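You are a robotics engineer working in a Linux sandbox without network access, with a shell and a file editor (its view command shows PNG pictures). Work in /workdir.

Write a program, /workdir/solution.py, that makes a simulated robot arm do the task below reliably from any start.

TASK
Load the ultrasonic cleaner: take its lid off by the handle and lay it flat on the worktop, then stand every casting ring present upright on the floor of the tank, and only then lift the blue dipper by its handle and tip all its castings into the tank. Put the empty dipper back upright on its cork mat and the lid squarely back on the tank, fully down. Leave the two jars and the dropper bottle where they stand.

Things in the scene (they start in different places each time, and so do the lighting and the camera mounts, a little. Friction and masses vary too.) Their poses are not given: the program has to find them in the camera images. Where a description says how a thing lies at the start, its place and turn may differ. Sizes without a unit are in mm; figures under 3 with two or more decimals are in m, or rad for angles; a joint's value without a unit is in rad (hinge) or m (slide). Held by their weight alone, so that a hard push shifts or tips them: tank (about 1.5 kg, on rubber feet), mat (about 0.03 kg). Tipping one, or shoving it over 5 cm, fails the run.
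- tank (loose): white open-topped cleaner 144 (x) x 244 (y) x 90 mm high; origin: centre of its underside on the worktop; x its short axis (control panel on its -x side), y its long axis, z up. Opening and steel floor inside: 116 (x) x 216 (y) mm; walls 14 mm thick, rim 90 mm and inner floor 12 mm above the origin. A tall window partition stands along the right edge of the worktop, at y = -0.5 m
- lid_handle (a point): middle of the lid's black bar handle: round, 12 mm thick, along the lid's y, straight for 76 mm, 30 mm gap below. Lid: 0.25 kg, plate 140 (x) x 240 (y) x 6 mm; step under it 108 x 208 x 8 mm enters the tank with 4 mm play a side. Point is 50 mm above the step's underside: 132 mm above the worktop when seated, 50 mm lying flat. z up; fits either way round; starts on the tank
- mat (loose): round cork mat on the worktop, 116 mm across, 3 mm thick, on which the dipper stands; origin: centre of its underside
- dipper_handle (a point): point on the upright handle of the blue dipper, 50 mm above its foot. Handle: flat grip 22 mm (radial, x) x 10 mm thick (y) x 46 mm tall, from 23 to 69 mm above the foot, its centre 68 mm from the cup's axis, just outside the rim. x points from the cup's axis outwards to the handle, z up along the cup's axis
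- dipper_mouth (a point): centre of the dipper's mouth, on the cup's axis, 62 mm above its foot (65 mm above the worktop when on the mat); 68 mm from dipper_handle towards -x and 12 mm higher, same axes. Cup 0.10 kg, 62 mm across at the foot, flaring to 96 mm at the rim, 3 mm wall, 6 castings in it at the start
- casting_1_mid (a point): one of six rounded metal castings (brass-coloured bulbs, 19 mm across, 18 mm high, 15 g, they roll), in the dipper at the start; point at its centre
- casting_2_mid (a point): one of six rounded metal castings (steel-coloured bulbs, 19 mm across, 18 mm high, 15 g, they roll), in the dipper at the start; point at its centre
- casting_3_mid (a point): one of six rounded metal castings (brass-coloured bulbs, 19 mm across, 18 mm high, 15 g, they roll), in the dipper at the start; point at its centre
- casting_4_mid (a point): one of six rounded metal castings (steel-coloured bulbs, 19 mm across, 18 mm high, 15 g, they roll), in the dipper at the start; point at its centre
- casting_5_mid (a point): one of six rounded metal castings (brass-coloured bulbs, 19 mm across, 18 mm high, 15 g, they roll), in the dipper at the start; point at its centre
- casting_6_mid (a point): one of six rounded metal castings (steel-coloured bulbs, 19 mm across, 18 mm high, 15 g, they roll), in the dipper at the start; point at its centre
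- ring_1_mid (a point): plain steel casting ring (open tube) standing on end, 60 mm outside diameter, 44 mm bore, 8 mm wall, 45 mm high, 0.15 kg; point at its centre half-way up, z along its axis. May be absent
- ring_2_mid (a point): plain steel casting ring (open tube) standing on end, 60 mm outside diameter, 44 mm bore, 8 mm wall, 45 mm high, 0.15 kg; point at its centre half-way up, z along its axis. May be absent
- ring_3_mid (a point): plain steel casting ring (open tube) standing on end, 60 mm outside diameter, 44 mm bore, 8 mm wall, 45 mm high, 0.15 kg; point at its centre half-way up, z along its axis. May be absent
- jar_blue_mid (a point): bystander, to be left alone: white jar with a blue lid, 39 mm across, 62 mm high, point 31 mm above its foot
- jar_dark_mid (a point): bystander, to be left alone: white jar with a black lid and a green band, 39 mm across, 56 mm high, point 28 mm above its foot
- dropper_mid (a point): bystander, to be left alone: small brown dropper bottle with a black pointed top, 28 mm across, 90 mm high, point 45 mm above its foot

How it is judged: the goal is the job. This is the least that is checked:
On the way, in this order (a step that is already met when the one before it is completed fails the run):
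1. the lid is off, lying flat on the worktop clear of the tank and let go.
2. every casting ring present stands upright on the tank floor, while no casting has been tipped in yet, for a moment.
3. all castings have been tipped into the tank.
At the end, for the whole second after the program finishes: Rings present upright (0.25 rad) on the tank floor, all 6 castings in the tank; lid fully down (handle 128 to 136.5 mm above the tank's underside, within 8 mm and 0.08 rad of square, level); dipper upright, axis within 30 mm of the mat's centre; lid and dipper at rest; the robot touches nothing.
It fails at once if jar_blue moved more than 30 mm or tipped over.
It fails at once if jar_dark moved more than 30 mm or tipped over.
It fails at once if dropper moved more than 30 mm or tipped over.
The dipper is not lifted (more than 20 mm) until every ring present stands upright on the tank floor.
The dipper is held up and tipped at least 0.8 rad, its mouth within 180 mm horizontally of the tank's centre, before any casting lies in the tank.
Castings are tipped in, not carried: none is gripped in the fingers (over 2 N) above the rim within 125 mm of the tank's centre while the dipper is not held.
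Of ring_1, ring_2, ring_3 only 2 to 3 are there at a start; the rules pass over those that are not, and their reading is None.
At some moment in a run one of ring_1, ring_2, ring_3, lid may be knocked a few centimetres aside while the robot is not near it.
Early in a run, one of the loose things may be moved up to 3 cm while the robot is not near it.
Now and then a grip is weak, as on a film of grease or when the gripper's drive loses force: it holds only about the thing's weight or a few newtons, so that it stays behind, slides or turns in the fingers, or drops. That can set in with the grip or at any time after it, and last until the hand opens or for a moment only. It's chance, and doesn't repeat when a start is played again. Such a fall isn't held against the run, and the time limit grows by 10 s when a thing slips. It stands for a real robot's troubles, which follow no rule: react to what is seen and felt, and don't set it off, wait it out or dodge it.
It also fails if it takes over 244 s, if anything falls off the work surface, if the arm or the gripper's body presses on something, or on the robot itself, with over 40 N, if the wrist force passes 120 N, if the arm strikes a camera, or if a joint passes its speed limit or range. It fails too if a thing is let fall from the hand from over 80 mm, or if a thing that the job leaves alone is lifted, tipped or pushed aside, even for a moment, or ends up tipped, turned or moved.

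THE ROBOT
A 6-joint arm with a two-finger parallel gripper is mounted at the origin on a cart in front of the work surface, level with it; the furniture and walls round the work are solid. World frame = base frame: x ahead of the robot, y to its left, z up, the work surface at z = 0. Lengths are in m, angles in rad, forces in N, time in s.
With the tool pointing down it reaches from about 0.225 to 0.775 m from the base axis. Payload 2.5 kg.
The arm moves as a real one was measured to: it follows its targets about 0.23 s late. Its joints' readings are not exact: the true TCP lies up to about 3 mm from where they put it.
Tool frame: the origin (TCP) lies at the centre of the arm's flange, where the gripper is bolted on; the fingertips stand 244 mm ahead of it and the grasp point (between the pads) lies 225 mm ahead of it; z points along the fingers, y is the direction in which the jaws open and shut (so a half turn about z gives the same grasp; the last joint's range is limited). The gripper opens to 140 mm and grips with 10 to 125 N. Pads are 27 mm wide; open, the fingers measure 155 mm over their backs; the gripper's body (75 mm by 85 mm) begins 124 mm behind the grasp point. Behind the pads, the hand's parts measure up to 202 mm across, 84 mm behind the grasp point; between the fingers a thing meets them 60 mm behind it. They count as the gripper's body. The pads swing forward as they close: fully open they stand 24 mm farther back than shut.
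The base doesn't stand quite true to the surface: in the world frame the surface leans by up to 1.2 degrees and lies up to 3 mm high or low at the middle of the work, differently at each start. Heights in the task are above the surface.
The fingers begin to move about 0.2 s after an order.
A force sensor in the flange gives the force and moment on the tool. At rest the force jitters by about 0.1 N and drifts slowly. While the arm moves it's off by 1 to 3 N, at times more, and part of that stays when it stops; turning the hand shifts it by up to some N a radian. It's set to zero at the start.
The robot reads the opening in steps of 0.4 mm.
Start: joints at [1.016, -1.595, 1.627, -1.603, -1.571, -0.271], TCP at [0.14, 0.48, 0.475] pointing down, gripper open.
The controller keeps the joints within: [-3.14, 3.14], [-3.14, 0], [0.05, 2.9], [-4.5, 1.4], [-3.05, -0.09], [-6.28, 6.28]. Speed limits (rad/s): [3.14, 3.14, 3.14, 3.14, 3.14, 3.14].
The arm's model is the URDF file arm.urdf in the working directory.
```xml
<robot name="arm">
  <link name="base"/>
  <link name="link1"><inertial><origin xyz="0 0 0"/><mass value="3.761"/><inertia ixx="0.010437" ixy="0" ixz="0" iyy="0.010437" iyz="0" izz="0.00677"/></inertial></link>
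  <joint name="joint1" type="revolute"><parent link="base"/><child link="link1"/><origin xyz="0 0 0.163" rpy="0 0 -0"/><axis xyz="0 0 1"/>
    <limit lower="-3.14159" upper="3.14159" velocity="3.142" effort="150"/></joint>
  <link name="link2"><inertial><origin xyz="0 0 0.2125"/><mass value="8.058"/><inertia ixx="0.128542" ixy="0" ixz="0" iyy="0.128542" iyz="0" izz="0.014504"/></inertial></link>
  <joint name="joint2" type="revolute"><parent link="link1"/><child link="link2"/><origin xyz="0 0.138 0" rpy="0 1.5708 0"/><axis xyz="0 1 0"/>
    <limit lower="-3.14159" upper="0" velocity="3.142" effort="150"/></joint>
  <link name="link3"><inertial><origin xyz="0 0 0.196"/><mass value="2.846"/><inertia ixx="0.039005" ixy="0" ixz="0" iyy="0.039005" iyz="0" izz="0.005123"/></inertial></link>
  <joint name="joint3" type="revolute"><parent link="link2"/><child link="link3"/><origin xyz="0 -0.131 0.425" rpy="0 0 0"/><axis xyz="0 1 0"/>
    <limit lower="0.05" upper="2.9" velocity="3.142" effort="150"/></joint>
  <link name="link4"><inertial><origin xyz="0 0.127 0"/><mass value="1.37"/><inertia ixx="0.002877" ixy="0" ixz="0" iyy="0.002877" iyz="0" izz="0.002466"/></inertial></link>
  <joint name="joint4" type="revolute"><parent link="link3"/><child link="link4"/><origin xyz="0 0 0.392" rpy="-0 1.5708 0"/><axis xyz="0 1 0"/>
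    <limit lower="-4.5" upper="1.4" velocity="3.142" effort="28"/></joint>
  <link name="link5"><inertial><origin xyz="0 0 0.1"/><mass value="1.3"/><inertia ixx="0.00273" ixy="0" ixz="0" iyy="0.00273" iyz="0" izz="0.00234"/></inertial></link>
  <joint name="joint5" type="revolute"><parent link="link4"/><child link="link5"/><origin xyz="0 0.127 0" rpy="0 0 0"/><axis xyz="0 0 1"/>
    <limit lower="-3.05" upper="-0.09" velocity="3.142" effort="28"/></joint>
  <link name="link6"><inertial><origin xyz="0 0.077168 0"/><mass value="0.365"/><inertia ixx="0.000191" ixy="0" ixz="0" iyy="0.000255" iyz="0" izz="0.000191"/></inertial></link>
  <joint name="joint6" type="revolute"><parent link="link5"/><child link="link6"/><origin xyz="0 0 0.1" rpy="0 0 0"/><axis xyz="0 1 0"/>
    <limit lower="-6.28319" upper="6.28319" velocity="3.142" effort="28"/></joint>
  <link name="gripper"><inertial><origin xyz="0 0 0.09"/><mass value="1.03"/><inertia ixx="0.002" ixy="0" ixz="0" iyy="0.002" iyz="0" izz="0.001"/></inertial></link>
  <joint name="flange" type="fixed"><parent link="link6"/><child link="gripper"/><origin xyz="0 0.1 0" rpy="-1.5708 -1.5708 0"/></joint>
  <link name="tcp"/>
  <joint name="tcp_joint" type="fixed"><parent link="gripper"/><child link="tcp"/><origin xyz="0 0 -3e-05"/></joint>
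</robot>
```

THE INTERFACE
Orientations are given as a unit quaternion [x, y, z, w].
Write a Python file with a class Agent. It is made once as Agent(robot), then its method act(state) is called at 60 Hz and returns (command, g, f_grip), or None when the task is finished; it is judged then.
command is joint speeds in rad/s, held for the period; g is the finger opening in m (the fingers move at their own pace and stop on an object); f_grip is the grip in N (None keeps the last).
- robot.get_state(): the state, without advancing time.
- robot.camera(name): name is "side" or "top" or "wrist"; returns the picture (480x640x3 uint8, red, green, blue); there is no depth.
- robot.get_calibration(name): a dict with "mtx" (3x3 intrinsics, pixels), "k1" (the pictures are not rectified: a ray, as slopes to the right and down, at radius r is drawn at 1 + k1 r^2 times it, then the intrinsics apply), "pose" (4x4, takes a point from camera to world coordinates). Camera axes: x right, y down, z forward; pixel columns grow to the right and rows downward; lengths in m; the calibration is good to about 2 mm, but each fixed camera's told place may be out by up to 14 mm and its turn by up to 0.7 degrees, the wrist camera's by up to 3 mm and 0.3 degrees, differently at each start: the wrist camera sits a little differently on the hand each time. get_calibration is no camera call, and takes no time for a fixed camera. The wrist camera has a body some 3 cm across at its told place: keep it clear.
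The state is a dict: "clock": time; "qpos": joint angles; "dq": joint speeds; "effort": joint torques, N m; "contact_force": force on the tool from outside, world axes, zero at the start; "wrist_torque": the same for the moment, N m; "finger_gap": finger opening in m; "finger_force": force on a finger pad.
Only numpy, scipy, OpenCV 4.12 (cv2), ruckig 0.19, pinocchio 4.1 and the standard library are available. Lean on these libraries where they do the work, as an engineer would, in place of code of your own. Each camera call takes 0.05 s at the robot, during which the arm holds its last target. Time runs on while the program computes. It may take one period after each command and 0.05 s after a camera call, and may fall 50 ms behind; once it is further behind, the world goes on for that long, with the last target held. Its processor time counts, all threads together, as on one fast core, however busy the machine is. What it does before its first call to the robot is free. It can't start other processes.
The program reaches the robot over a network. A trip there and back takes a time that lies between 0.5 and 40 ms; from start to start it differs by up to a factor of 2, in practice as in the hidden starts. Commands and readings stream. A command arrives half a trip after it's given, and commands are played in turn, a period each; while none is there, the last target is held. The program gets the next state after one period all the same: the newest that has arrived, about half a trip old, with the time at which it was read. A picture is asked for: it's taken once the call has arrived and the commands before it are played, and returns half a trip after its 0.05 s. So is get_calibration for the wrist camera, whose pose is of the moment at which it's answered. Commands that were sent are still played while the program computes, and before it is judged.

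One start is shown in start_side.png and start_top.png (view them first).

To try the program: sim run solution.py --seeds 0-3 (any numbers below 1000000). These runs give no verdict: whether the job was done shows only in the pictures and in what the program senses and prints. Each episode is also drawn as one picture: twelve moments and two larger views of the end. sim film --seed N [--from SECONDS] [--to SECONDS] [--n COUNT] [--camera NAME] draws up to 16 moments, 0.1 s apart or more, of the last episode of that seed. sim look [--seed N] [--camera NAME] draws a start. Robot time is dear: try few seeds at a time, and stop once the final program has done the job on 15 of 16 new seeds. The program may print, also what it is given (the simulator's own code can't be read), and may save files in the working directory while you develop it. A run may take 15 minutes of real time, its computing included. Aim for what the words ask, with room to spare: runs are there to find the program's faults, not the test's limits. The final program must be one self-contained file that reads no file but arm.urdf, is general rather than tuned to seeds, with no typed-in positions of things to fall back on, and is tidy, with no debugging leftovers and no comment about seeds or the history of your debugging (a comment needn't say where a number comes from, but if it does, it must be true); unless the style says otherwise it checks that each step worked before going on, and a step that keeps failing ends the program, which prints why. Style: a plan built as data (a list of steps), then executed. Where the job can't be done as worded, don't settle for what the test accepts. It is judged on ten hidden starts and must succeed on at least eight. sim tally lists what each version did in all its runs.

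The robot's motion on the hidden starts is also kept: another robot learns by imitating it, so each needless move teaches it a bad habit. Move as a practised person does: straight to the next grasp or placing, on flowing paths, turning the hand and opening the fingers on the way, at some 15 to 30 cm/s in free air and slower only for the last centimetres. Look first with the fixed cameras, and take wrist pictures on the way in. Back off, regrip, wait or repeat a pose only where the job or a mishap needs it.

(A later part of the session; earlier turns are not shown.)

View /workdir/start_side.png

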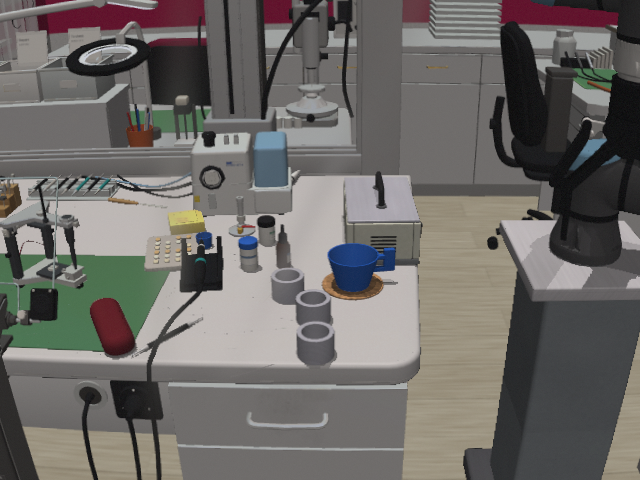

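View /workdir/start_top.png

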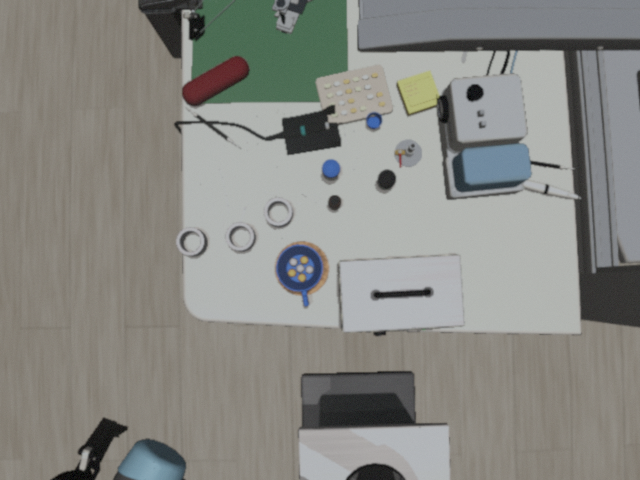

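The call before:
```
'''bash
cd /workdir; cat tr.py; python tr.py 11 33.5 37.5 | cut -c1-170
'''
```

```text
import pickle,sys,numpy as np,solution as S
np.set_printoptions(precision=4,suppress=True,linewidth=200)
d=pickle.load(open(f'data/run{sys.argv[1]}.pkl','rb'));A=S.Arm();k=int(sys.argv[4]) if len(sys.argv)>4 else 1
for st,h,g,held,pv in [l for l in d['log'] if float(sys.argv[2])<=l[0]['clock']<=float(sys.argv[3])][::k]:
    print(f"{st['clock']:.2f}",h,S.apply(A.flange(st['qpos']),pv),g,f"{st['finger_gap']:.4f} {st['finger_force']:.1f}",st['contact_force'].round(1),st['wrist_torque'].round(2),int(held))
33.50 [ 0.4229 -0.0058  0.1549  1.0411 -0.0476] [0.4254 0.0311 0.1547] 0.0 0.0076 77.9 [-0.3  1.3 -1.3] [-0.1   0.06  0.01] 1
33.52 [ 0.4226 -0.0105  0.1549  1.0439 -0.0534] [0.4251 0.0264 0.1547] 0.0 0.0076 77.9 [ 0.1  0.4 -1.9] [-0.08  0.04  0.  ] 1
33.53 [ 0.4223 -0.0151  0.1549  1.0466 -0.0593] [0.4248 0.0217 0.1547] 0.0 0.0076 77.9 [-0.3 -0.5 -0.8] [-0.08  0.04  0.01] 1
33.55 [ 0.422  -0.0198  0.1549  1.0494 -0.0652] [0.4245 0.0171 0.1547] 0.0 0.0076 77.9 [-0.6 -0.9 -0.6] [-0.06  0.02  0.01] 1
33.57 [ 0.4217 -0.0245  0.1549  1.0522 -0.0711] [0.4242 0.0125 0.1547] 0.0 0.0076 77.9 [-1.4 -1.1 -0.7] [-0.04  0.02 -0.  ] 1
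33.58 [ 0.4214 -0.0291  0.1549  1.0549 -0.0769] [0.4239 0.0078 0.1547] 0.0 0.0076 77.9 [-0.7 -1.2 -1. ] [-0.03  0.    0.01] 1
33.60 [ 0.4211 -0.0338  0.1549  1.0577 -0.0828] [0.4237 0.0032 0.1547] 0.0 0.0076 77.9 [-1.2 -1.3 -1.1] [-0.01  0.    0.01] 1
33.62 [ 0.4208 -0.0384  0.1549  1.0604 -0.0887] [ 0.4234 -0.0015  0.1547] 0.0 0.0076 77.9 [-0.8  0.6 -0.7] [0.   0.   0.01] 1
33.63 [ 0.4206 -0.0431  0.1549  1.0632 -0.0946] [ 0.4232 -0.0062  0.1548] 0.0 0.0076 77.9 [-0.7 -0.  -1.7] [-0.01 -0.02  0.01] 1
33.65 [ 0.4203 -0.0477  0.1549  1.066  -0.1004] [ 0.4228 -0.0108  0.1548] 0.0 0.0076 77.9 [-1.3  0.1 -1.7] [ 0.02 -0.01  0.01] 1
33.67 [ 0.42   -0.0524  0.1549  1.0687 -0.1063] [ 0.4225 -0.0155  0.1547] 0.0 0.0076 77.9 [-0.8  1.  -0.9] [ 0.04 -0.02  0.  ] 1
33.68 [ 0.4197 -0.0571  0.1549  1.0715 -0.1122] [ 0.4222 -0.0201  0.1547] 0.0 0.0076 77.9 [-0.8  1.3 -2.2] [ 0.05 -0.03  0.01] 1
33.70 [ 0.4194 -0.0617  0.1549  1.0742 -0.1181] [ 0.4219 -0.0247  0.1547] 0.0 0.0076 77.9 [-1.4  0.9 -3.5] [ 0.06 -0.04  0.01] 1
33.72 [ 0.4191 -0.0664  0.1549  1.077  -0.1239] [ 0.4216 -0.0294  0.1547] 0.0 0.0076 77.9 [-1.2  0.4 -1.6] [ 0.08 -0.05  0.01] 1
33.73 [ 0.4188 -0.071   0.1549  1.0798 -0.1298] [ 0.4213 -0.0341  0.1547] 0.0 0.0076 77.9 [-0.6  1.2 -2.8] [ 0.09 -0.05  0.01] 1
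33.75 [ 0.4185 -0.0757  0.1549  1.0825 -0.1357] [ 0.421  -0.0388  0.1547] 0.0 0.0076 77.9 [ 0.   1.  -2.9] [ 0.09 -0.07  0.  ] 1
33.77 [ 0.4182 -0.0803  0.1549  1.0853 -0.1416] [ 0.4208 -0.0434  0.1548] 0.0 0.0076 77.9 [-1.1  1.7 -1.8] [ 0.12 -0.07  0.  ] 1
33.78 [ 0.418  -0.085   0.1549  1.088  -0.1474] [ 0.4204 -0.048   0.1547] 0.0 0.0076 77.9 [-1.2  0.  -1.7] [ 0.13 -0.08  0.01] 1
33.80 [ 0.4177 -0.0897  0.1549  1.0908 -0.1533] [ 0.4202 -0.0527  0.1547] 0.0 0.0076 77.9 [ 0.5 -0.2 -2.5] [ 0.14 -0.07 -0.  ] 1
33.82 [ 0.4174 -0.0943  0.1549  1.0935 -0.1592] [ 0.4199 -0.0574  0.1547] 0.0 0.0076 77.9 [-0.6  0.4 -2. ] [ 0.16 -0.09  0.01] 1
33.83 [ 0.4171 -0.099   0.1549  1.0963 -0.1651] [ 0.4196 -0.062   0.1547] 0.0 0.0076 77.9 [-0.8  0.6 -1.4] [ 0.17 -0.1   0.01] 1
33.85 [ 0.4168 -0.1036  0.1549  1.0991 -0.1709] [ 0.4193 -0.0667  0.1547] 0.0 0.0076 77.9 [-0.  -0.2 -0.5] [ 0.19 -0.1   0.01] 1
33.87 [ 0.4165 -0.1082  0.1549  1.1018 -0.1767] [ 0.419  -0.0713  0.1547] 0.0 0.0076 77.9 [ 0.   0.  -1.4] [ 0.2  -0.1   0.01] 1
33.88 [ 0.4162 -0.1127  0.1549  1.1045 -0.1824] [ 0.4187 -0.076   0.1547] 0.0 0.0076 77.9 [ 0.2 -0.3 -1.7] [ 0.21 -0.12 -0.  ] 1
33.90 [ 0.416  -0.1171  0.1549  1.1071 -0.188 ] [ 0.4184 -0.0806  0.1547] 0.0 0.0076 77.9 [ 0.3  1.  -1.9] [ 0.22 -0.13  0.01] 1
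33.92 [ 0.4157 -0.1214  0.1549  1.1096 -0.1934] [ 0.4182 -0.0853  0.1547] 0.0 0.0076 77.9 [-0.6  0.8 -0.8] [ 0.24 -0.13  0.02] 1
33.93 [ 0.4155 -0.1256  0.1549  1.112  -0.1986] [ 0.4178 -0.0899  0.1547] 0.0 0.0076 77.9 [-0.9  1.9 -0.6] [ 0.24 -0.13  0.01] 1
34.00 [ 0.4152 -0.1295  0.1549  1.1143 -0.2037] [ 0.4167 -0.1081  0.1547] 0.0 0.0076 77.9 [ 0.2  0.2 -1. ] [ 0.14 -0.18  0.01] 1
34.02 [ 0.4151 -0.1332  0.1548  1.1162 -0.2087] [ 0.4165 -0.1123  0.1547] 0.0 0.0076 77.9 [-0.1 -1.2 -1. ] [ 0.11 -0.18  0.02] 1
34.03 [ 0.415  -0.1368  0.1545  1.1176 -0.2137] [ 0.4162 -0.1162  0.1547] 0.0 0.0076 77.9 [-0.9 -1.2 -1.3] [ 0.1  -0.19  0.03] 1
34.05 [ 0.415  -0.14    0.1542  1.1186 -0.2188] [ 0.4159 -0.1199  0.1547] 0.0 0.0076 77.9 [ 0.  -1.3 -2.2] [ 0.18 -0.17  0.02] 1
34.07 [ 0.415  -0.1431  0.1537  1.1192 -0.224 ] [ 0.4156 -0.1234  0.1547] 0.0 0.0076 77.9 [-0.2 -0.3 -2.3] [ 0.23 -0.17  0.02] 1
34.08 [ 0.4149 -0.146   0.1531  1.1195 -0.2294] [ 0.4154 -0.1268  0.1547] 0.0 0.0076 77.9 [-0.2 -1.3 -1.8] [ 0.25 -0.17  0.01] 1
34.10 [ 0.4149 -0.1486  0.1524  1.1197 -0.2351] [ 0.4152 -0.1299  0.1546] 0.0 0.0076 77.9 [-0.4 -0.8 -0.8] [ 0.26 -0.16  0.02] 1
34.12 [ 0.4149 -0.151   0.1518  1.1198 -0.2411] [ 0.4151 -0.133   0.1545] 0.0 0.0076 77.9 [ 0.2 -1.  -1.4] [ 0.26 -0.16  0.01] 1
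34.13 [ 0.4149 -0.1532  0.1511  1.12   -0.2474] [ 0.415  -0.136   0.1544] 0.0 0.0076 77.9 [-0.2 -0.8 -1.9] [ 0.26 -0.16  0.01] 1
34.15 [ 0.4149 -0.1551  0.1504  1.1201 -0.2542] [ 0.4149 -0.1388  0.1541] 0.0 0.0076 77.9 [-0.4  0.1 -2. ] [ 0.26 -0.17  0.01] 1
34.17 [ 0.4149 -0.1569  0.1498  1.1202 -0.2616] [ 0.4148 -0.1415  0.1538] 0.0 0.0076 77.9 [-0.7  0.3 -2. ] [ 0.25 -0.18  0.02] 1
34.18 [ 0.4148 -0.1584  0.1491  1.1204 -0.2694] [ 0.4148 -0.1441  0.1534] 0.0 0.0076 77.9 [ 0.4  0.2 -1.9] [ 0.25 -0.19  0.01] 1
34.20 [ 0.4148 -0.1597  0.1484  1.1205 -0.2779] [ 0.4147 -0.1465  0.1529] 0.0 0.0076 77.9 [-0.4  0.3 -2.2] [ 0.26 -0.19  0.02] 1
34.22 [ 0.4148 -0.1607  0.1478  1.1207 -0.2869] [ 0.4147 -0.1488  0.1524] 0.0 0.0076 77.9 [-0.6  0.1 -1.9] [ 0.25 -0.19  0.02] 1
34.23 [ 0.4148 -0.1616  0.1471  1.1208 -0.2964] [ 0.4146 -0.1508  0.1518] 0.0 0.0076 77.9 [-1.2 -0.9 -1. ] [ 0.28 -0.21  0.02] 1
34.25 [ 0.4148 -0.1622  0.1464  1.1209 -0.3065] [ 0.4146 -0.1528  0.1512] 0.0 0.0076 77.9 [-1.4 -0.5 -1.1] [ 0.25 -0.21  0.02] 1
34.27 [ 0.4148 -0.1627  0.1458  1.1211 -0.3172] [ 0.4145 -0.1546  0.1506] 0.0 0.0076 77.9 [-0.4 -1.  -1.5] [ 0.26 -0.21  0.01] 1
34.28 [ 0.4147 -0.163   0.1451  1.1212 -0.3284] [ 0.4145 -0.1562  0.15  ] 0.0 0.0076 77.9 [-0.4 -0.9 -1.7] [ 0.28 -0.22  0.02] 1
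34.30 [ 0.4147 -0.1632  0.1444  1.1213 -0.3401] [ 0.4145 -0.1576  0.1493] 0.0 0.0076 77.9 [-0.5 -0.5 -0.6] [ 0.29 -0.23  0.02] 1
34.32 [ 0.4147 -0.1633  0.1438  1.1215 -0.3524] [ 0.4144 -0.1589  0.1487] 0.0 0.0076 77.9 [-0.8 -0.1 -0.7] [ 0.3  -0.23  0.03] 1
34.33 [ 0.4147 -0.1634  0.1431  1.1216 -0.3652] [ 0.4144 -0.1599  0.148 ] 0.0 0.0076 77.9 [-0.7 -0.1 -0. ] [ 0.33 -0.24  0.03] 1
34.35 [ 0.4147 -0.1634  0.1424  1.1218 -0.3783] [ 0.4143 -0.1608  0.1473] 0.0 0.0076 77.9 [-0.2 -0.2 -0.4] [ 0.37 -0.25  0.02] 1
34.37 [ 0.4147 -0.1634  0.1418  1.1219 -0.3918] [ 0.4143 -0.1615  0.1467] 0.0 0.0076 77.9 [-0.1 -0.3 -0.5] [ 0.4  -0.26  0.02] 1
34.38 [ 0.4146 -0.1634  0.1411  1.122  -0.4056] [ 0.4143 -0.1621  0.146 ] 0.0 0.0076 77.9 [-0.4 -0.  -1. ] [ 0.44 -0.28  0.02] 1
34.40 [ 0.4146 -0.1634  0.1404  1.1222 -0.4195] [ 0.4143 -0.1625  0.1453] 0.0 0.0076 77.9 [-0.4  0.5 -0.1] [ 0.48 -0.28  0.03] 1
34.42 [ 0.4146 -0.1634  0.1398  1.1223 -0.4336] [ 0.4142 -0.1628  0.1446] 0.0 0.0076 77.9 [-0.7  1.  -0.7] [ 0.54 -0.3   0.02] 1
34.43 [ 0.4146 -0.1634  0.1391  1.1224 -0.4477] [ 0.4142 -0.1631  0.1439] 0.0 0.0076 77.9 [-1.   1.3 -0.3] [ 0.58 -0.31  0.02] 1
34.45 [ 0.4146 -0.1634  0.1384  1.1226 -0.4619] [ 0.4142 -0.1632  0.1433] 0.0 0.0076 77.9 [-0.7  1.6 -0.9] [ 0.63 -0.34  0.01] 1
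34.47 [ 0.4146 -0.1634  0.1378  1.1227 -0.4761] [ 0.4141 -0.1633  0.1426] 0.0 0.0076 77.9 [-0.4  1.6 -0. ] [ 0.68 -0.35  0.01] 1
34.48 [ 0.4145 -0.1634  0.1371  1.1229 -0.4902] [ 0.4141 -0.1634  0.1419] 0.0 0.0076 77.9 [-0.3  1.2 -0.4] [ 0.72 -0.37  0.02] 1
34.50 [ 0.4145 -0.1634  0.1364  1.123  -0.5044] [ 0.4141 -0.1634  0.1412] 0.0 0.0076 77.9 [-0.3  2.  -0. ] [ 0.76 -0.38  0.02] 1
34.52 [ 0.4145 -0.1634  0.1358  1.1231 -0.5186] [ 0.4141 -0.1635  0.1406] 0.0 0.0076 77.9 [-0.2  1.1 -0. ] [ 0.81 -0.4   0.  ] 1
34.53 [ 0.4145 -0.1634  0.1351  1.1233 -0.5327] [ 0.414  -0.1634  0.1399] 0.0 0.0076 77.9 [ 0.   1.6 -0.5] [ 0.84 -0.42 -0.  ] 1
34.55 [ 0.4145 -0.1634  0.1344  1.1234 -0.5469] [ 0.4139 -0.1634  0.1391] 0.0 0.0076 77.9 [ 0.1  2.2 -0.1] [ 0.89 -0.43  0.  ] 1
34.57 [ 0.4145 -0.1634  0.1338  1.1235 -0.5611] [ 0.4139 -0.1634  0.1385] 0.0 0.0076 77.9 [ 0.2  2.3 -0.7] [ 0.91 -0.46  0.01] 1
34.58 [ 0.4144 -0.1634  0.1331  1.1237 -0.5752] [ 0.414  -0.1634  0.1378] 0.0 0.0076 77.9 [ 0.   1.6 -0.9] [ 0.94 -0.47  0.02] 1
34.60 [ 0.4144 -0.1634  0.1324  1.1238 -0.5894] [ 0.4139 -0.1634  0.1371] 0.0 0.0076 77.9 [-1.   1.5 -0.7] [ 0.98 -0.48  0.  ] 1
34.62 [ 0.4144 -0.1634  0.1318  1.124  -0.6036] [ 0.4139 -0.1634  0.1365] 0.0 0.0076 77.9 [ 0.2  1.2 -1.2] [ 1.01 -0.49  0.  ] 1
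34.63 [ 0.4144 -0.1634  0.1311  1.1241 -0.6177] [ 0.4139 -0.1633  0.1358] 0.0 0.0076 77.9 [-0.1  1.7 -1. ] [ 1.04 -0.51 -0.  ] 1
34.65 [ 0.4144 -0.1634  0.1304  1.1242 -0.6319] [ 0.4139 -0.1633  0.1351] 0.0 0.0076 77.9 [ 0.2  1.8 -1.1] [ 1.08 -0.53  0.01] 1
34.67 [ 0.4144 -0.1634  0.1298  1.1244 -0.6461] [ 0.4138 -0.1633  0.1344] 0.0 0.0076 77.9 [-0.2  1.9 -1.5] [ 1.11 -0.55  0.01] 1
34.68 [ 0.4143 -0.1634  0.1291  1.1245 -0.6602] [ 0.4138 -0.1633  0.1338] 0.0 0.0076 77.9 [ 0.5  3.6 -1. ] [ 1.14 -0.56  0.01] 1
34.70 [ 0.4143 -0.1634  0.1284  1.1246 -0.6744] [ 0.4138 -0.1633  0.1331] 0.0 0.0076 77.9 [-0.3  2.8 -1. ] [ 1.17 -0.56  0.02] 1
34.72 [ 0.4143 -0.1634  0.1278  1.1248 -0.6886] [ 0.4138 -0.1633  0.1324] 0.0 0.0076 77.9 [ 0.5  3.  -0.6] [ 1.2  -0.58  0.01] 1
34.73 [ 0.4143 -0.1634  0.1271  1.1249 -0.7027] [ 0.4137 -0.1633  0.1318] 0.0 0.0076 77.9 [ 0.5  3.2 -2.3] [ 1.22 -0.59 -0.  ] 1
34.75 [ 0.4143 -0.1634  0.1265  1.1251 -0.7169] [ 0.4137 -0.1633  0.1311] 0.0 0.0076 77.9 [ 0.6  3.  -1.3] [ 1.26 -0.61  0.01] 1
34.77 [ 0.4143 -0.1634  0.1259  1.1252 -0.7311] [ 0.4137 -0.1633  0.1304] 0.0 0.0076 77.9 [ 1.2  3.2 -1.2] [ 1.28 -0.62  0.01] 1
34.78 [ 0.4142 -0.1634  0.1255  1.1253 -0.7452] [ 0.4137 -0.1632  0.1297] 0.0 0.0076 77.9 [ 1.9  2.7 -1.8] [ 1.31 -0.65 -0.  ] 1
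34.80 [ 0.4142 -0.1634  0.1252  1.1255 -0.7594] [ 0.4137 -0.1633  0.1291] 0.0 0.0076 77.9 [ 1.8  2.9 -1.1] [ 1.34 -0.66  0.01] 1
34.82 [ 0.4142 -0.1634  0.125   1.1256 -0.7736] [ 0.4136 -0.1633  0.1284] 0.0 0.0076 77.9 [ 1.8  3.3 -1.2] [ 1.38 -0.67  0.01] 1
34.83 [ 0.4142 -0.1634  0.1249  1.1257 -0.7877] [ 0.4136 -0.1632  0.1278] 0.0 0.0076 77.9 [ 1.4  2.8 -0.7] [ 1.41 -0.69  0.01] 1
34.85 [ 0.4142 -0.1634  0.1249  1.1259 -0.8019] [ 0.4135 -0.1632  0.1271] 0.0 0.0076 77.9 [ 1.6  2.9 -0.8] [ 1.45 -0.7   0.01] 1
34.87 [ 0.4142 -0.1634  0.1249  1.126  -0.8161] [ 0.4135 -0.1632  0.1266] 0.0 0.0076 77.9 [ 1.5  2.9 -1.5] [ 1.48 -0.72 -0.  ] 1
34.88 [ 0.4141 -0.1634  0.1249  1.1262 -0.8302] [ 0.4134 -0.1632  0.126 ] 0.0 0.0076 77.9 [ 1.8  2.5 -1.6] [ 1.53 -0.74 -0.  ] 1
34.90 [ 0.4141 -0.1634  0.1249  1.1263 -0.8444] [ 0.4134 -0.1632  0.1257] 0.0 0.0076 77.9 [ 1.5  2.6 -1.9] [ 1.56 -0.74  0.01] 1
34.92 [ 0.4141 -0.1634  0.1249  1.1264 -0.8586] [ 0.4134 -0.1632  0.1253] 0.0 0.0076 77.9 [ 2.   2.1 -1.7] [ 1.59 -0.76  0.01] 1
34.93 [ 0.4141 -0.1634  0.1249  1.1266 -0.8727] [ 0.4133 -0.1632  0.1251] 0.0 0.0076 77.9 [ 2.2  2.2 -1. ] [ 1.6  -0.77  0.01] 1
34.95 [ 0.4141 -0.1634  0.1249  1.1267 -0.8869] [ 0.4133 -0.1632  0.1249] 0.0 0.0076 77.9 [ 1.7  3.5 -2. ] [ 1.6  -0.78  0.01] 1
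34.97 [ 0.4141 -0.1634  0.1249  1.1268 -0.9011] [ 0.4133 -0.1632  0.1248] 0.0 0.0076 77.9 [ 1.7  3.4 -2. ] [ 1.64 -0.78  0.01] 1
34.98 [ 0.414  -0.1634  0.1249  1.127  -0.9152] [ 0.4133 -0.1632  0.1247] 0.0 0.0076 77.9 [ 2.7  3.2 -1.2] [ 1.65 -0.79  0.  ] 1
35.00 [ 0.414  -0.1634  0.1249  1.1271 -0.9294] [ 0.4132 -0.1632  0.1246] 0.0 0.0076 77.9 [ 2.2  3.3 -2. ] [ 1.66 -0.8  -0.01] 1
35.02 [ 0.414  -0.1634  0.1249  1.1273 -0.9436] [ 0.4132 -0.1632  0.1245] 0.0 0.0076 77.9 [ 1.9  3.6 -1.8] [ 1.69 -0.81  0.01] 1
35.03 [ 0.414  -0.1634  0.1249  1.1274 -0.9577] [ 0.4132 -0.1632  0.1245] 0.0 0.0076 77.9 [ 1.6  3.6 -1.6] [ 1.72 -0.83  0.02] 1
35.05 [ 0.414  -0.1634  0.1249  1.1275 -0.9719] [ 0.4132 -0.1632  0.1245] 0.0 0.0076 77.9 [ 1.7  4.3 -1.8] [ 1.73 -0.84  0.01] 1
35.07 [ 0.414  -0.1634  0.1249  1.1277 -0.9861] [ 0.4132 -0.1632  0.1245] 0.0 0.0076 77.9 [ 1.6  3.3 -0.8] [ 1.73 -0.83  0.  ] 1
35.08 [ 0.4139 -0.1634  0.1249  1.1278 -1.0002] [ 0.4131 -0.1632  0.1244] 0.0 0.0076 77.9 [ 0.8  4.1 -1.1] [ 1.74 -0.83  0.01] 1
35.10 [ 0.4139 -0.1634  0.1249  1.1279 -1.0144] [ 0.4132 -0.1632  0.1244] 0.0 0.0076 77.9 [ 2.3  3.7 -0.5] [ 1.79 -0.91  0.06] 1
35.12 [ 0.4139 -0.1634  0.1249  1.1281 -1.0286] [ 0.4131 -0.1633  0.1244] 0.0 0.0076 77.9 [ 2.1  3.9 -1.2] [ 1.78 -0.86 -0.  ] 1
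35.13 [ 0.4139 -0.1634  0.1249  1.1282 -1.0427] [ 0.4131 -0.1633  0.1244] 0.0 0.0076 77.9 [ 1.4  4.1 -1.5] [ 1.77 -0.85  0.02] 1
35.15 [ 0.4139 -0.1634  0.1249  1.1284 -1.0569] [ 0.4131 -0.1633  0.1244] 0.0 0.0076 77.9 [ 0.8  4.6 -2. ] [ 1.88 -0.88 -0.02] 1
35.17 [ 0.4139 -0.1634  0.1249  1.1285 -1.0711] [ 0.4131 -0.1633  0.1244] 0.0 0.0076 77.9 [ 1.5  4.  -1.8] [ 1.8  -0.84 -0.02] 1
35.18 [ 0.4138 -0.1634  0.1249  1.1286 -1.0852] [ 0.413  -0.1633  0.1245] 0.0 0.0076 77.9 [ 1.4  4.3 -3. ] [ 2.01 -1.04  0.08] 1
35.20 [ 0.4138 -0.1634  0.1249  1.1288 -1.0994] [ 0.413  -0.1632  0.1244] 0.0 0.0076 77.9 [ 0.9  4.8 -2.6] [ 1.87 -0.91  0.02] 1
35.22 [ 0.4138 -0.1634  0.1249  1.1289 -1.1136] [ 0.413  -0.1633  0.1244] 0.0 0.0076 78.0 [ 1.6  5.3 -2.5] [ 1.99 -0.9  -0.05] 1
35.23 [ 0.4138 -0.1634  0.1249  1.129  -1.1277] [ 0.413  -0.1633  0.1244] 0.0 0.0076 78.0 [ 1.3  5.4 -2.4] [ 1.94 -0.9   0.  ] 1
35.25 [ 0.4138 -0.1634  0.1249  1.1292 -1.1419] [ 0.4129 -0.1633  0.1244] 0.0 0.0076 78.0 [ 1.8  5.7 -2.6] [ 1.95 -0.94  0.01] 1
35.27 [ 0.4138 -0.1634  0.1249  1.1293 -1.1561] [ 0.413  -0.1633  0.1245] 0.0 0.0076 78.0 [ 1.3  4.8 -1.4] [ 1.94 -0.93  0.01] 1
35.28 [ 0.4137 -0.1634  0.1249  1.1295 -1.1702] [ 0.4129 -0.1633  0.1244] 0.0 0.0076 78.0 [ 2.6  4.5 -1.4] [ 1.97 -0.94  0.  ] 1
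35.30 [ 0.4137 -0.1634  0.1249  1.1296 -1.1844] [ 0.4129 -0.1633  0.1245] 0.0 0.0076 78.0 [ 2.   3.2 -3. ] [ 2.31 -1.16  0.06] 1
35.32 [ 0.4137 -0.1634  0.1249  1.1297 -1.1986] [ 0.4129 -0.1633  0.1245] 0.0 0.0076 78.0 [ 1.9  3.6 -2.6] [ 2.01 -0.97  0.01] 1
35.33 [ 0.4137 -0.1634  0.1249  1.1299 -1.2127] [ 0.4128 -0.1633  0.1244] 0.0 0.0076 78.0 [ 1.4  4.  -3. ] [ 2.01 -0.95 -0.01] 1
35.35 [ 0.4137 -0.1634  0.1249  1.13   -1.2269] [ 0.4128 -0.1633  0.1245] 0.0 0.0076 78.0 [ 1.8  3.4 -3.1] [ 2.01 -0.96 -0.  ] 1
35.37 [ 0.4137 -0.1634  0.1249  1.1301 -1.241 ] [ 0.4129 -0.1633  0.1245] 0.0 0.0076 78.0 [ 1.9  4.2 -2.7] [ 2.03 -0.98  0.01] 1
35.38 [ 0.4136 -0.1634  0.1249  1.1303 -1.2551] [ 0.4128 -0.1633  0.1245] 0.0 0.0076 78.0 [ 0.9  4.4 -3.3] [ 2.03 -0.96 -0.01] 1
35.40 [ 0.4136 -0.1634  0.1249  1.1304 -1.2689] [ 0.4128 -0.1633  0.1245] 0.0 0.0076 79.2 [ 0.9  4.2 -3.1] [ 2.02 -0.92 -0.05] 1
35.42 [ 0.4136 -0.1634  0.1249  1.1305 -1.2826] [ 0.4128 -0.1634  0.1245] 0.0 0.0076 80.3 [ 0.7  4.7 -4.1] [ 2.1  -0.99 -0.01] 1
< truncated lines 119-125 >
...135 -0.1634  0.1249  1.1315 -1.3667] [ 0.4128 -0.1633  0.1246] 0.0 0.0076 82.9 [ 1.9  5.4 -2.7] [ 2.08 -0.98 -0.01] 1
35.55 [ 0.4135 -0.1634  0.1249  1.1316 -1.3765] [ 0.4128 -0.1633  0.1245] 0.0 0.0076 83.0 [ 2.1  5.9 -2.8] [ 2.07 -0.97  0.  ] 1
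35.57 [ 0.4134 -0.1634  0.1249  1.1318 -1.3859] [ 0.4128 -0.1633  0.1245] 0.0 0.0076 83.1 [ 2.1  5.1 -3. ] [ 2.08 -0.99  0.  ] 1
35.58 [ 0.4134 -0.1634  0.1249  1.1319 -1.3947] [ 0.4128 -0.1633  0.1245] 0.0 0.0076 83.4 [ 1.8  6.1 -3.4] [ 2.1  -1.    0.01] 1
35.60 [ 0.4134 -0.1634  0.1249  1.1321 -1.4029] [ 0.4128 -0.1633  0.1245] 0.0 0.0076 83.6 [ 2.2  5.7 -3.1] [ 2.1  -0.99  0.01] 1
35.62 [ 0.4134 -0.1634  0.1249  1.1322 -1.4106] [ 0.4128 -0.1633  0.1245] 0.0 0.0076 83.7 [ 1.8  5.2 -2.9] [ 2.08 -0.99 -0.  ] 1
35.63 [ 0.4134 -0.1634  0.1249  1.1323 -1.4177] [ 0.4129 -0.1633  0.1245] 0.0 0.0076 83.1 [ 0.9  5.6 -2.1] [ 2.05 -0.96  0.01] 1
35.65 [ 0.4134 -0.1634  0.1249  1.1325 -1.4242] [ 0.4129 -0.1633  0.1245] 0.0 0.0076 83.9 [ 2.5  5.8 -2.7] [ 2.1 -1.   0. ] 1
35.67 [ 0.4133 -0.1634  0.1249  1.1326 -1.4302] [ 0.4129 -0.1633  0.1245] 0.0 0.0076 83.9 [ 2.4  5.8 -2.5] [ 2.13 -1.    0.  ] 1
35.68 [ 0.4133 -0.1634  0.1249  1.1327 -1.4357] [ 0.4129 -0.1633  0.1244] 0.0 0.0076 83.9 [ 2.9  5.6 -2.3] [ 2.12 -1.   -0.01] 1
35.70 [ 0.4133 -0.1634  0.1249  1.1329 -1.4406] [ 0.413  -0.1633  0.1244] 0.0 0.0076 83.2 [ 2.6  5.6 -2.7] [ 2.11 -0.99  0.  ] 1
35.72 [ 0.4133 -0.1634  0.1249  1.133  -1.4449] [ 0.413  -0.1633  0.1244] 0.0 0.0076 83.9 [ 2.1  6.2 -2. ] [ 2.13 -1.    0.01] 1
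35.73 [ 0.4133 -0.1634  0.1249  1.1332 -1.4487] [ 0.413  -0.1633  0.1244] 0.0 0.0076 83.9 [ 2.3  5.5 -2.2] [ 2.14 -1.01  0.  ] 1
35.75 [ 0.4133 -0.1634  0.1249  1.1333 -1.4519] [ 0.413  -0.1633  0.1244] 0.0 0.0076 83.3 [ 2.3  5.4 -2. ] [ 2.09 -0.98  0.  ] 1
35.77 [ 0.4132 -0.1634  0.1249  1.1334 -1.4546] [ 0.413  -0.1633  0.1244] 0.0 0.0076 83.9 [ 2.1  5.2 -2.4] [ 2.14 -1.01  0.01] 1
35.78 [ 0.4132 -0.1634  0.1249  1.1336 -1.4567] [ 0.4131 -0.1633  0.1244] 0.0 0.0076 83.9 [ 1.7  5.3 -2.8] [ 2.15 -1.01 -0.  ] 1
35.80 [ 0.4132 -0.1634  0.1249  1.1337 -1.4583] [ 0.4131 -0.1633  0.1244] 0.0 0.0076 83.9 [ 1.9  5.5 -2.2] [ 2.15 -1.01  0.  ] 1
35.82 [ 0.4132 -0.1634  0.1249  1.1338 -1.4595] [ 0.4131 -0.1633  0.1244] 0.0 0.0076 83.9 [ 2.5  5.3 -1.8] [ 2.16 -1.    0.  ] 1
35.83 [ 0.4132 -0.1634  0.1249  1.134  -1.4604] [ 0.4131 -0.1633  0.1245] 0.0 0.0076 83.9 [ 2.4  5.4 -2.1] [ 2.16 -1.01  0.01] 1
35.85 [ 0.4132 -0.1634  0.1249  1.1341 -1.4609] [ 0.4131 -0.1633  0.1245] 0.0 0.0076 83.9 [ 2.3  5.2 -2.6] [ 2.16 -1.01  0.  ] 1
35.87 [ 0.4131 -0.1634  0.1249  1.1343 -1.4612] [ 0.4131 -0.1633  0.1245] 0.0 0.0076 83.9 [ 2.2  5.1 -2.6] [ 2.16 -1.01  0.  ] 1
35.88 [ 0.4131 -0.1634  0.1249  1.1344 -1.4614] [ 0.4131 -0.1633  0.1245] 0.0 0.0076 83.9 [ 2.3  5.6 -2.7] [ 2.16 -1.    0.01] 1
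35.90 [ 0.4131 -0.1634  0.1249  1.1345 -1.4614] [ 0.4131 -0.1634  0.1245] 0.0 0.0076 83.9 [ 2.6  5.8 -2.6] [ 2.15 -1.    0.  ] 1
35.92 [ 0.4131 -0.1634  0.1249  1.1345 -1.4614] [ 0.4131 -0.1633  0.1245] 0.0 0.0076 83.9 [ 2.4  5.4 -2.5] [ 2.15 -1.    0.  ] 1
35.93 [ 0.4131 -0.1634  0.1249  1.1345 -1.4614] [ 0.4131 -0.1633  0.1246] 0.0 0.0076 83.9 [ 2.1  5.3 -2.8] [ 2.13 -0.99  0.01] 1
35.95 [ 0.4131 -0.1634  0.1249  1.1345 -1.4614] [ 0.4131 -0.1634  0.1246] 0.0 0.0076 83.8 [ 2.2  5.  -2.9] [ 2.14 -1.   -0.  ] 1
35.97 [ 0.4131 -0.1634  0.1249  1.1345 -1.4614] [ 0.4131 -0.1634  0.1246] 0.0 0.0076 83.8 [ 2.3  5.  -2.8] [ 2.14 -1.    0.  ] 1
35.98 [ 0.4131 -0.1634  0.1249  1.1345 -1.4614] [ 0.4131 -0.1634  0.1246] 0.0 0.0076 83.8 [ 2.4  5.  -2.7] [ 2.12 -0.99 -0.  ] 1
36.00 [ 0.4131 -0.1634  0.1249  1.1345 -1.4614] [ 0.4131 -0.1634  0.1247] 0.0 0.0076 83.8 [ 2.   5.1 -2.7] [ 2.12 -0.99  0.  ] 1
36.02 [ 0.4131 -0.1634  0.1249  1.1345 -1.4614] [ 0.4131 -0.1634  0.1247] 0.0 0.0076 83.8 [ 2.4  4.8 -2.6] [ 2.12 -0.98  0.01] 1
36.03 [ 0.4131 -0.1634  0.1249  1.1345 -1.4614] [ 0.4131 -0.1634  0.1247] 0.0 0.0076 83.8 [ 2.1  4.7 -2.4] [ 2.11 -0.99  0.  ] 1
36.05 [ 0.4131 -0.1634  0.1249  1.1345 -1.4614] [ 0.4131 -0.1634  0.1247] 0.0 0.0076 83.8 [ 2.3  4.9 -2.8] [ 2.11 -0.97  0.  ] 1
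36.07 [ 0.4131 -0.1634  0.1249  1.1345 -1.4614] [ 0.4131 -0.1634  0.1247] 0.0 0.0076 83.8 [ 2.1  5.2 -2.7] [ 2.11 -0.98  0.  ] 1
36.08 [ 0.4131 -0.1634  0.1249  1.1345 -1.4614] [ 0.4131 -0.1634  0.1248] 0.0 0.0076 83.8 [ 2.1  4.7 -2.4] [ 2.11 -0.98  0.  ] 1
36.10 [ 0.4131 -0.1634  0.1249  1.1345 -1.4614] [ 0.4131 -0.1634  0.1248] 0.0 0.0076 83.8 [ 2.1  4.6 -2.5] [ 2.1  -0.98 -0.  ] 1
36.12 [ 0.4131 -0.1634  0.1249  1.1345 -1.4614] [ 0.4131 -0.1634  0.1248] 0.0 0.0076 83.8 [ 2.1  4.7 -2.4] [ 2.1  -0.98  0.01] 1
36.13 [ 0.4131 -0.1634  0.1249  1.1345 -1.4614] [ 0.4131 -0.1634  0.1248] 0.0 0.0076 83.8 [ 2.4  4.9 -2.9] [ 2.1  -0.98  0.  ] 1
36.15 [ 0.4131 -0.1634  0.1249  1.1345 -1.4614] [ 0.4131 -0.1634  0.1248] 0.0 0.0076 83.8 [ 2.2  4.6 -2.7] [ 2.1  -0.97  0.01] 1
36.17 [ 0.4131 -0.1634  0.1249  1.1345 -1.4614] [ 0.4131 -0.1634  0.1249] 0.0 0.0076 83.8 [ 2.1  5.  -2.6] [ 2.1  -0.98  0.01] 1
36.18 [ 0.4131 -0.1634  0.1249  1.1345 -1.4614] [ 0.4131 -0.1634  0.1248] 0.0 0.0076 83.8 [ 2.   4.7 -2.7] [ 2.1  -0.98  0.  ] 1
36.25 [ 0.4131 -0.1634  0.125   1.1345 -1.4614] [ 0.4131 -0.1634  0.1249] 0.0 0.0076 83.8 [ 2.4  4.9 -2.6] [ 2.1  -0.98 -0.01] 1
36.27 [ 0.4131 -0.1634  0.1251  1.1345 -1.4614] [ 0.413  -0.1634  0.1248] 0.0 0.0076 83.8 [ 2.3  4.8 -2.9] [ 2.09 -0.98  0.01] 1
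36.28 [ 0.4131 -0.1634  0.1253  1.1345 -1.4614] [ 0.4131 -0.1634  0.1249] 0.0 0.0076 83.8 [ 2.2  4.8 -2.7] [ 2.1  -0.98 -0.  ] 1
36.30 [ 0.4131 -0.1634  0.1257  1.1345 -1.4614] [ 0.4131 -0.1634  0.1249] 0.0 0.0076 83.8 [ 2.4  4.9 -2.7] [ 2.1  -0.98  0.  ] 1
36.32 [ 0.4131 -0.1634  0.1263  1.1345 -1.4614] [ 0.4131 -0.1634  0.1249] 0.0 0.0076 83.8 [ 2.2  5.  -2.9] [ 2.11 -0.98  0.01] 1
36.33 [ 0.4131 -0.1634  0.127   1.1345 -1.4614] [ 0.4131 -0.1634  0.1249] 0.0 0.0076 83.8 [ 2.3  4.9 -2.9] [ 2.11 -0.98  0.  ] 1
36.35 [ 0.4131 -0.1634  0.1281  1.1345 -1.4614] [ 0.413  -0.1634  0.1249] 0.0 0.0076 83.8 [ 2.3  4.8 -3. ] [ 2.14 -0.99  0.01] 1
36.37 [ 0.4131 -0.1634  0.1294  1.1345 -1.4614] [ 0.4131 -0.1634  0.1251] 0.0 0.0076 83.8 [ 2.5  5.1 -3.2] [ 2.16 -1.01  0.01] 1
36.38 [ 0.4131 -0.1634  0.1309  1.1345 -1.4614] [ 0.413  -0.1634  0.1252] 0.0 0.0076 83.8 [ 2.4  5.2 -3.3] [ 2.18 -1.02  0.01] 1
36.40 [ 0.4131 -0.1634  0.1326  1.1345 -1.4614] [ 0.413  -0.1634  0.1255] 0.0 0.0076 83.8 [ 2.3  5.1 -3.7] [ 2.2  -1.02  0.  ] 1
36.42 [ 0.4131 -0.1634  0.1344  1.1345 -1.4614] [ 0.413  -0.1634  0.126 ] 0.0 0.0076 83.8 [ 2.4  5.  -4.1] [ 2.22 -1.03  0.  ] 1
36.43 [ 0.4131 -0.1634  0.1363  1.1345 -1.4614] [ 0.413  -0.1634  0.1265] 0.0 0.0076 83.8 [ 2.4  5.4 -4.2] [ 2.24 -1.04 -0.  ] 1
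36.45 [ 0.4131 -0.1634  0.1383  1.1345 -1.4614] [ 0.413  -0.1634  0.1273] 0.0 0.0076 83.8 [ 2.4  5.1 -4.2] [ 2.25 -1.04 -0.  ] 1
36.47 [ 0.4131 -0.1634  0.1403  1.1345 -1.4613] [ 0.413  -0.1634  0.1283] 0.0 0.0076 83.8 [ 2.5  5.1 -4. ] [ 2.24 -1.04  0.01] 1
36.48 [ 0.4131 -0.1633  0.1424  1.1344 -1.4611] [ 0.413  -0.1634  0.1294] 0.0 0.0076 83.8 [ 2.   5.3 -3.5] [ 2.23 -1.04  0.01] 1
36.50 [ 0.4131 -0.1632  0.1443  1.1344 -1.4607] [ 0.413  -0.1634  0.1307] 0.0 0.0076 83.8 [ 2.2  5.6 -3.7] [ 2.22 -1.03 -0.01] 1
36.52 [ 0.4131 -0.163   0.1462  1.1344 -1.4601] [ 0.413  -0.1634  0.1322] 0.0 0.0076 83.8 [ 3.1  6.1 -3.5] [ 2.21 -1.02 -0.  ] 1
36.53 [ 0.4132 -0.1628  0.148   1.1344 -1.4591] [ 0.413  -0.1634  0.1338] 0.0 0.0076 83.8 [ 2.5  6.  -3.6] [ 2.19 -1.02 -0.  ] 1
36.55 [ 0.4132 -0.1624  0.1496  1.1343 -1.4577] [ 0.413  -0.1634  0.1354] 0.0 0.0076 83.8 [ 2.4  5.8 -3.8] [ 2.17 -1.01  0.  ] 1
36.57 [ 0.4132 -0.1619  0.151   1.1342 -1.4559] [ 0.413  -0.1634  0.1372] 0.0 0.0076 83.8 [ 2.   5.4 -3.6] [ 2.14 -1.01 -0.  ] 1
36.58 [ 0.4133 -0.1613  0.1522  1.1341 -1.4536] [ 0.413  -0.1633  0.139 ] 0.0 0.0076 83.8 [ 2.6  5.7 -3.2] [ 2.12 -1.    0.01] 1
36.60 [ 0.4133 -0.1605  0.1532  1.1339 -1.4507] [ 0.413  -0.1632  0.1408] 0.0 0.0076 83.8 [ 2.   5.4 -3. ] [ 2.11 -0.99  0.02] 1
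36.62 [ 0.4134 -0.1596  0.1538  1.1338 -1.4472] [ 0.4131 -0.1631  0.1426] 0.0 0.0076 83.8 [ 1.9  4.9 -3.2] [ 2.09 -0.97  0.02] 1
36.63 [ 0.4134 -0.1585  0.1543  1.1336 -1.4432] [ 0.4131 -0.1629  0.1443] 0.0 0.0076 83.8 [ 3.   5.1 -2.6] [ 2.07 -0.97  0.03] 1
36.65 [ 0.4135 -0.1573  0.1546  1.1334 -1.4386] [ 0.4131 -0.1626  0.1459] 0.0 0.0076 83.8 [ 2.8  4.5 -2.9] [ 2.04 -0.96  0.03] 1
36.67 [ 0.4136 -0.1559  0.1548  1.1331 -1.4335] [ 0.4132 -0.1622  0.1474] 0.0 0.0076 83.8 [ 2.   3.7 -3.1] [ 2.02 -0.94  0.04] 1
36.68 [ 0.4137 -0.1544  0.1549  1.1328 -1.4278] [ 0.4132 -0.1617  0.1487] 0.0 0.0076 83.8 [ 2.   4.  -2.6] [ 2.01 -0.94  0.03] 1
36.70 [ 0.4138 -0.1527  0.1549  1.1325 -1.4216] [ 0.4133 -0.1611  0.1499] 0.0 0.0076 83.8 [ 2.2  4.2 -2.2] [ 2.   -0.94  0.06] 1
36.72 [ 0.414  -0.1509  0.1549  1.1322 -1.4148] [ 0.4134 -0.1604  0.1509] 0.0 0.0076 83.8 [ 2.6  4.7 -2.9] [ 2.   -0.94  0.04] 1
36.73 [ 0.4141 -0.149   0.1549  1.1318 -1.4075] [ 0.4134 -0.1595  0.1517] 0.0 0.0076 83.8 [ 2.8  4.6 -1.6] [ 2.02 -0.95  0.04] 1
36.75 [ 0.4142 -0.1469  0.1549  1.1315 -1.3996] [ 0.4135 -0.1586  0.1524] 0.0 0.0076 83.8 [ 2.8  4.8 -2.6] [ 2.03 -0.95  0.05] 1
36.77 [ 0.4144 -0.1446  0.1549  1.1311 -1.3911] [ 0.4135 -0.1574  0.1529] 0.0 0.0076 83.8 [ 2.2  4.  -2.6] [ 2.05 -0.96  0.06] 1
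36.78 [ 0.4146 -0.1422  0.1549  1.1306 -1.3821] [ 0.4136 -0.1562  0.1533] 0.0 0.0076 83.8 [ 2.8  4.4 -2.9] [ 2.06 -0.97  0.05] 1
36.80 [ 0.4147 -0.1396  0.1549  1.1302 -1.3726] [ 0.4137 -0.1548  0.1536] 0.0 0.0076 83.8 [ 2.7  2.8 -3.5] [ 2.07 -0.97  0.05] 1
36.82 [ 0.4149 -0.1369  0.1549  1.1297 -1.3624] [ 0.4137 -0.1533  0.1539] 0.0 0.0076 83.8 [ 2.6  3.  -3.6] [ 2.09 -0.99  0.05] 1
36.83 [ 0.4151 -0.1341  0.1549  1.1291 -1.3518] [ 0.4138 -0.1516  0.154 ] 0.0 0.0076 83.8 [ 2.9  3.4 -3.8] [ 2.09 -0.99  0.04] 1
36.85 [ 0.4153 -0.1311  0.1549  1.1286 -1.3405] [ 0.4139 -0.1497  0.1542] 0.0 0.0076 83.8 [ 2.3  3.1 -3.1] [ 2.1  -0.99  0.05] 1
36.87 [ 0.4155 -0.1279  0.1549  1.128  -1.3288] [ 0.414  -0.1478  0.1543] 0.0 0.0076 83.8 [ 2.1  3.7 -3.5] [ 2.1  -0.99  0.05] 1
36.88 [ 0.4158 -0.1246  0.1549  1.1274 -1.3165] [ 0.4141 -0.1456  0.1544] 0.0 0.0076 83.8 [ 1.5  4.8 -3.2] [ 2.1  -1.01  0.05] 1
36.90 [ 0.416  -0.1212  0.1549  1.1268 -1.3037] [ 0.4142 -0.1434  0.1544] 0.0 0.0076 83.8 [ 2.   4.2 -3.4] [ 2.1  -0.99  0.05] 1
36.92 [ 0.4162 -0.1177  0.1549  1.1262 -1.2905] [ 0.4143 -0.141   0.1545] 0.0 0.0076 83.8 [ 2.3  3.3 -4. ] [ 2.09 -1.    0.05] 1
36.93 [ 0.4165 -0.1141  0.1549  1.1255 -1.277 ] [ 0.4145 -0.1384  0.1545] 0.0 0.0076 83.8 [ 1.8  4.3 -3.3] [ 2.08 -1.    0.06] 1
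36.95 [ 0.4167 -0.1104  0.1549  1.1248 -1.2633] [ 0.4146 -0.1357  0.1546] 0.0 0.0076 83.8 [ 1.7  4.7 -3.5] [ 2.09 -1.01  0.06] 1
36.97 [ 0.417  -0.1067  0.1549  1.1242 -1.2493] [ 0.4148 -0.1328  0.1546] 0.0 0.0076 83.8 [ 2.3  5.1 -3.6] [ 2.08 -0.99  0.06] 1
36.98 [ 0.4172 -0.103   0.1549  1.1235 -1.2353] [ 0.415  -0.1299  0.1546] 0.0 0.0076 83.8 [ 2.2  4.7 -3.4] [ 2.06 -1.    0.04] 1
37.00 [ 0.4175 -0.0992  0.1549  1.1228 -1.2211] [ 0.4152 -0.1268  0.1547] 0.0 0.0076 83.8 [ 0.7  3.8 -3.3] [ 2.05 -0.99  0.04] 1
37.02 [ 0.4178 -0.0954  0.1549  1.1221 -1.2069] [ 0.4153 -0.1235  0.1547] 0.0 0.0076 83.8 [ 1.2  3.6 -3.3] [ 2.05 -0.98  0.04] 1
37.03 [ 0.418  -0.0916  0.1549  1.1214 -1.1928] [ 0.4155 -0.1202  0.1547] 0.0 0.0076 83.8 [ 2.1  4.  -3.8] [ 2.02 -0.97  0.03] 1
37.05 [ 0.4183 -0.0878  0.1549  1.1207 -1.1786] [ 0.4158 -0.1168  0.1547] 0.0 0.0076 83.8 [ 2.1  4.9 -2.9] [ 2.02 -0.98  0.02] 1
37.07 [ 0.4185 -0.084   0.1549  1.12   -1.1644] [ 0.416  -0.1133  0.1547] 0.0 0.0076 83.8 [ 2.   4.3 -2.6] [ 2.   -0.96  0.03] 1
37.08 [ 0.4188 -0.0802  0.1549  1.1194 -1.1503] [ 0.4162 -0.1097  0.1547] 0.0 0.0076 83.8 [ 2.2  4.5 -2.3] [ 1.99 -0.96  0.03] 1
37.10 [ 0.419  -0.0765  0.1549  1.1187 -1.1361] [ 0.4164 -0.1061  0.1548] 0.0 0.0076 83.8 [ 2.2  4.5 -1.6] [ 1.98 -0.96  0.02] 1
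37.12 [ 0.4193 -0.0727  0.1549  1.118  -1.1219] [ 0.4167 -0.1025  0.1548] 0.0 0.0076 83.8 [ 2.5  4.2 -2.7] [ 1.96 -0.95  0.02] 1
37.13 [ 0.4196 -0.0689  0.1549  1.1173 -1.1078] [ 0.4169 -0.0988  0.1548] 0.0 0.0076 83.8 [ 2.2  4.1 -2.5] [ 1.94 -0.94  0.02] 1
37.15 [ 0.4198 -0.0651  0.1549  1.1166 -1.0936] [ 0.4172 -0.0951  0.1548] 0.0 0.0076 83.8 [ 2.7  3.9 -0.8] [ 1.93 -0.95  0.01] 1
37.17 [ 0.4201 -0.0613  0.1549  1.1159 -1.0794] [ 0.4175 -0.0914  0.1548] 0.0 0.0076 83.8 [ 2.5  4.2 -0.6] [ 1.92 -0.94  0.02] 1
37.18 [ 0.4203 -0.0575  0.1549  1.1152 -1.0653] [ 0.4177 -0.0877  0.1548] 0.0 0.0076 83.8 [ 3.3  4.4 -0.8] [ 1.91 -0.93  0.01] 1
37.20 [ 0.4206 -0.0537  0.1549  1.1145 -1.0511] [ 0.418  -0.0839  0.1548] 0.0 0.0076 83.8 [ 3.2  4.7 -0.4] [ 1.9  -0.92  0.01] 1
37.22 [ 0.4208 -0.05    0.1549  1.1139 -1.0369] [ 0.4182 -0.0802  0.1548] 0.0 0.0076 83.8 [ 1.8  3.5 -0.1] [ 1.88 -0.91  0.01] 1
37.23 [ 0.4211 -0.0462  0.1549  1.1132 -1.0228] [ 0.4185 -0.0764  0.1548] 0.0 0.0076 83.8 [ 1.8  4.4 -0.9] [ 1.87 -0.92  0.01] 1
37.25 [ 0.4214 -0.0424  0.1549  1.1125 -1.0086] [ 0.4187 -0.0727  0.1548] 0.0 0.0076 83.8 [ 1.6  4.6 -1.3] [ 1.85 -0.91  0.02] 1
37.27 [ 0.4216 -0.0386  0.1549  1.1118 -0.9944] [ 0.419  -0.0689  0.1548] 0.0 0.0076 83.8 [ 1.6  4.9 -1.7] [ 1.84 -0.91 -0.  ] 1
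37.28 [ 0.4219 -0.0348  0.1549  1.1111 -0.9803] [ 0.4193 -0.0651  0.1548] 0.0 0.0076 83.8 [ 1.4  5.5 -1.1] [ 1.83 -0.9   0.01] 1
37.30 [ 0.4221 -0.031   0.1549  1.1104 -0.9661] [ 0.4195 -0.0613  0.1548] 0.0 0.0076 83.8 [ 1.8  5.  -0.6] [ 1.81 -0.89  0.02] 1
37.32 [ 0.4224 -0.0273  0.1549  1.1097 -0.9519] [ 0.4198 -0.0575  0.1548] 0.0 0.0076 83.8 [ 1.5  4.8 -0.4] [ 1.79 -0.88  0.02] 1
37.33 [ 0.4227 -0.0235  0.1549  1.109  -0.9378] [ 0.4201 -0.0538  0.1547] 0.0 0.0076 83.8 [ 2.5  4.3 -1.1] [ 1.78 -0.88  0.01] 1
37.35 [ 0.4229 -0.0197  0.1549  1.1084 -0.9236] [ 0.4203 -0.05    0.1548] 0.0 0.0076 83.8 [ 3.   3.4 -0.1] [ 1.76 -0.88  0.01] 1
37.37 [ 0.4232 -0.0159  0.1549  1.1077 -0.9094] [ 0.4206 -0.0462  0.1547] 0.0 0.0076 83.8 [2.6 3.4 0.2] [ 1.74 -0.87  0.01] 1
37.38 [ 0.4234 -0.0121  0.1549  1.107  -0.8953] [ 0.4208 -0.0424  0.1547] 0.0 0.0076 83.8 [ 3.   4.  -0.6] [ 1.73 -0.86  0.01] 1
37.40 [ 0.4237 -0.0083  0.1549  1.1063 -0.8811] [ 0.4211 -0.0386  0.1547] 0.0 0.0076 83.8 [ 1.9  4.3 -0.5] [ 1.71 -0.85  0.  ] 1
37.42 [ 0.4239 -0.0045  0.1549  1.1056 -0.8669] [ 0.4214 -0.0348  0.1547] 0.0 0.0076 83.7 [ 1.7  4.1 -1.2] [ 1.69 -0.84  0.01] 1
37.43 [ 0.4242 -0.0008  0.1549  1.1049 -0.8528] [ 0.4217 -0.031   0.1547] 0.0 0.0076 83.7 [2.4 4.3 0.6] [ 1.67 -0.84 -0.  ] 1
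37.45 [ 0.4245  0.003   0.1549  1.1042 -0.8386] [ 0.4219 -0.0272  0.1547] 0.0 0.0076 83.7 [2.2 3.9 0.7] [ 1.65 -0.83  0.01] 1
37.47 [ 0.4247  0.0068  0.1549  1.1035 -0.8244] [ 0.4222 -0.0234  0.1547] 0.0 0.0076 83.7 [1.5 4.5 0.2] [ 1.64 -0.81  0.01] 1
37.48 [ 0.425   0.0106  0.1549  1.1029 -0.8103] [ 0.4225 -0.0197  0.1547] 0.0 0.0076 83.7 [ 2.2  4.4 -0.9] [ 1.61 -0.81  0.01] 1
37.50 [ 0.4252  0.0144  0.1549  1.1022 -0.7961] [ 0.4227 -0.0159  0.1546] 0.0 0.0076 83.7 [ 1.9  3.1 -1.7] [ 1.6  -0.8   0.02] 1
```

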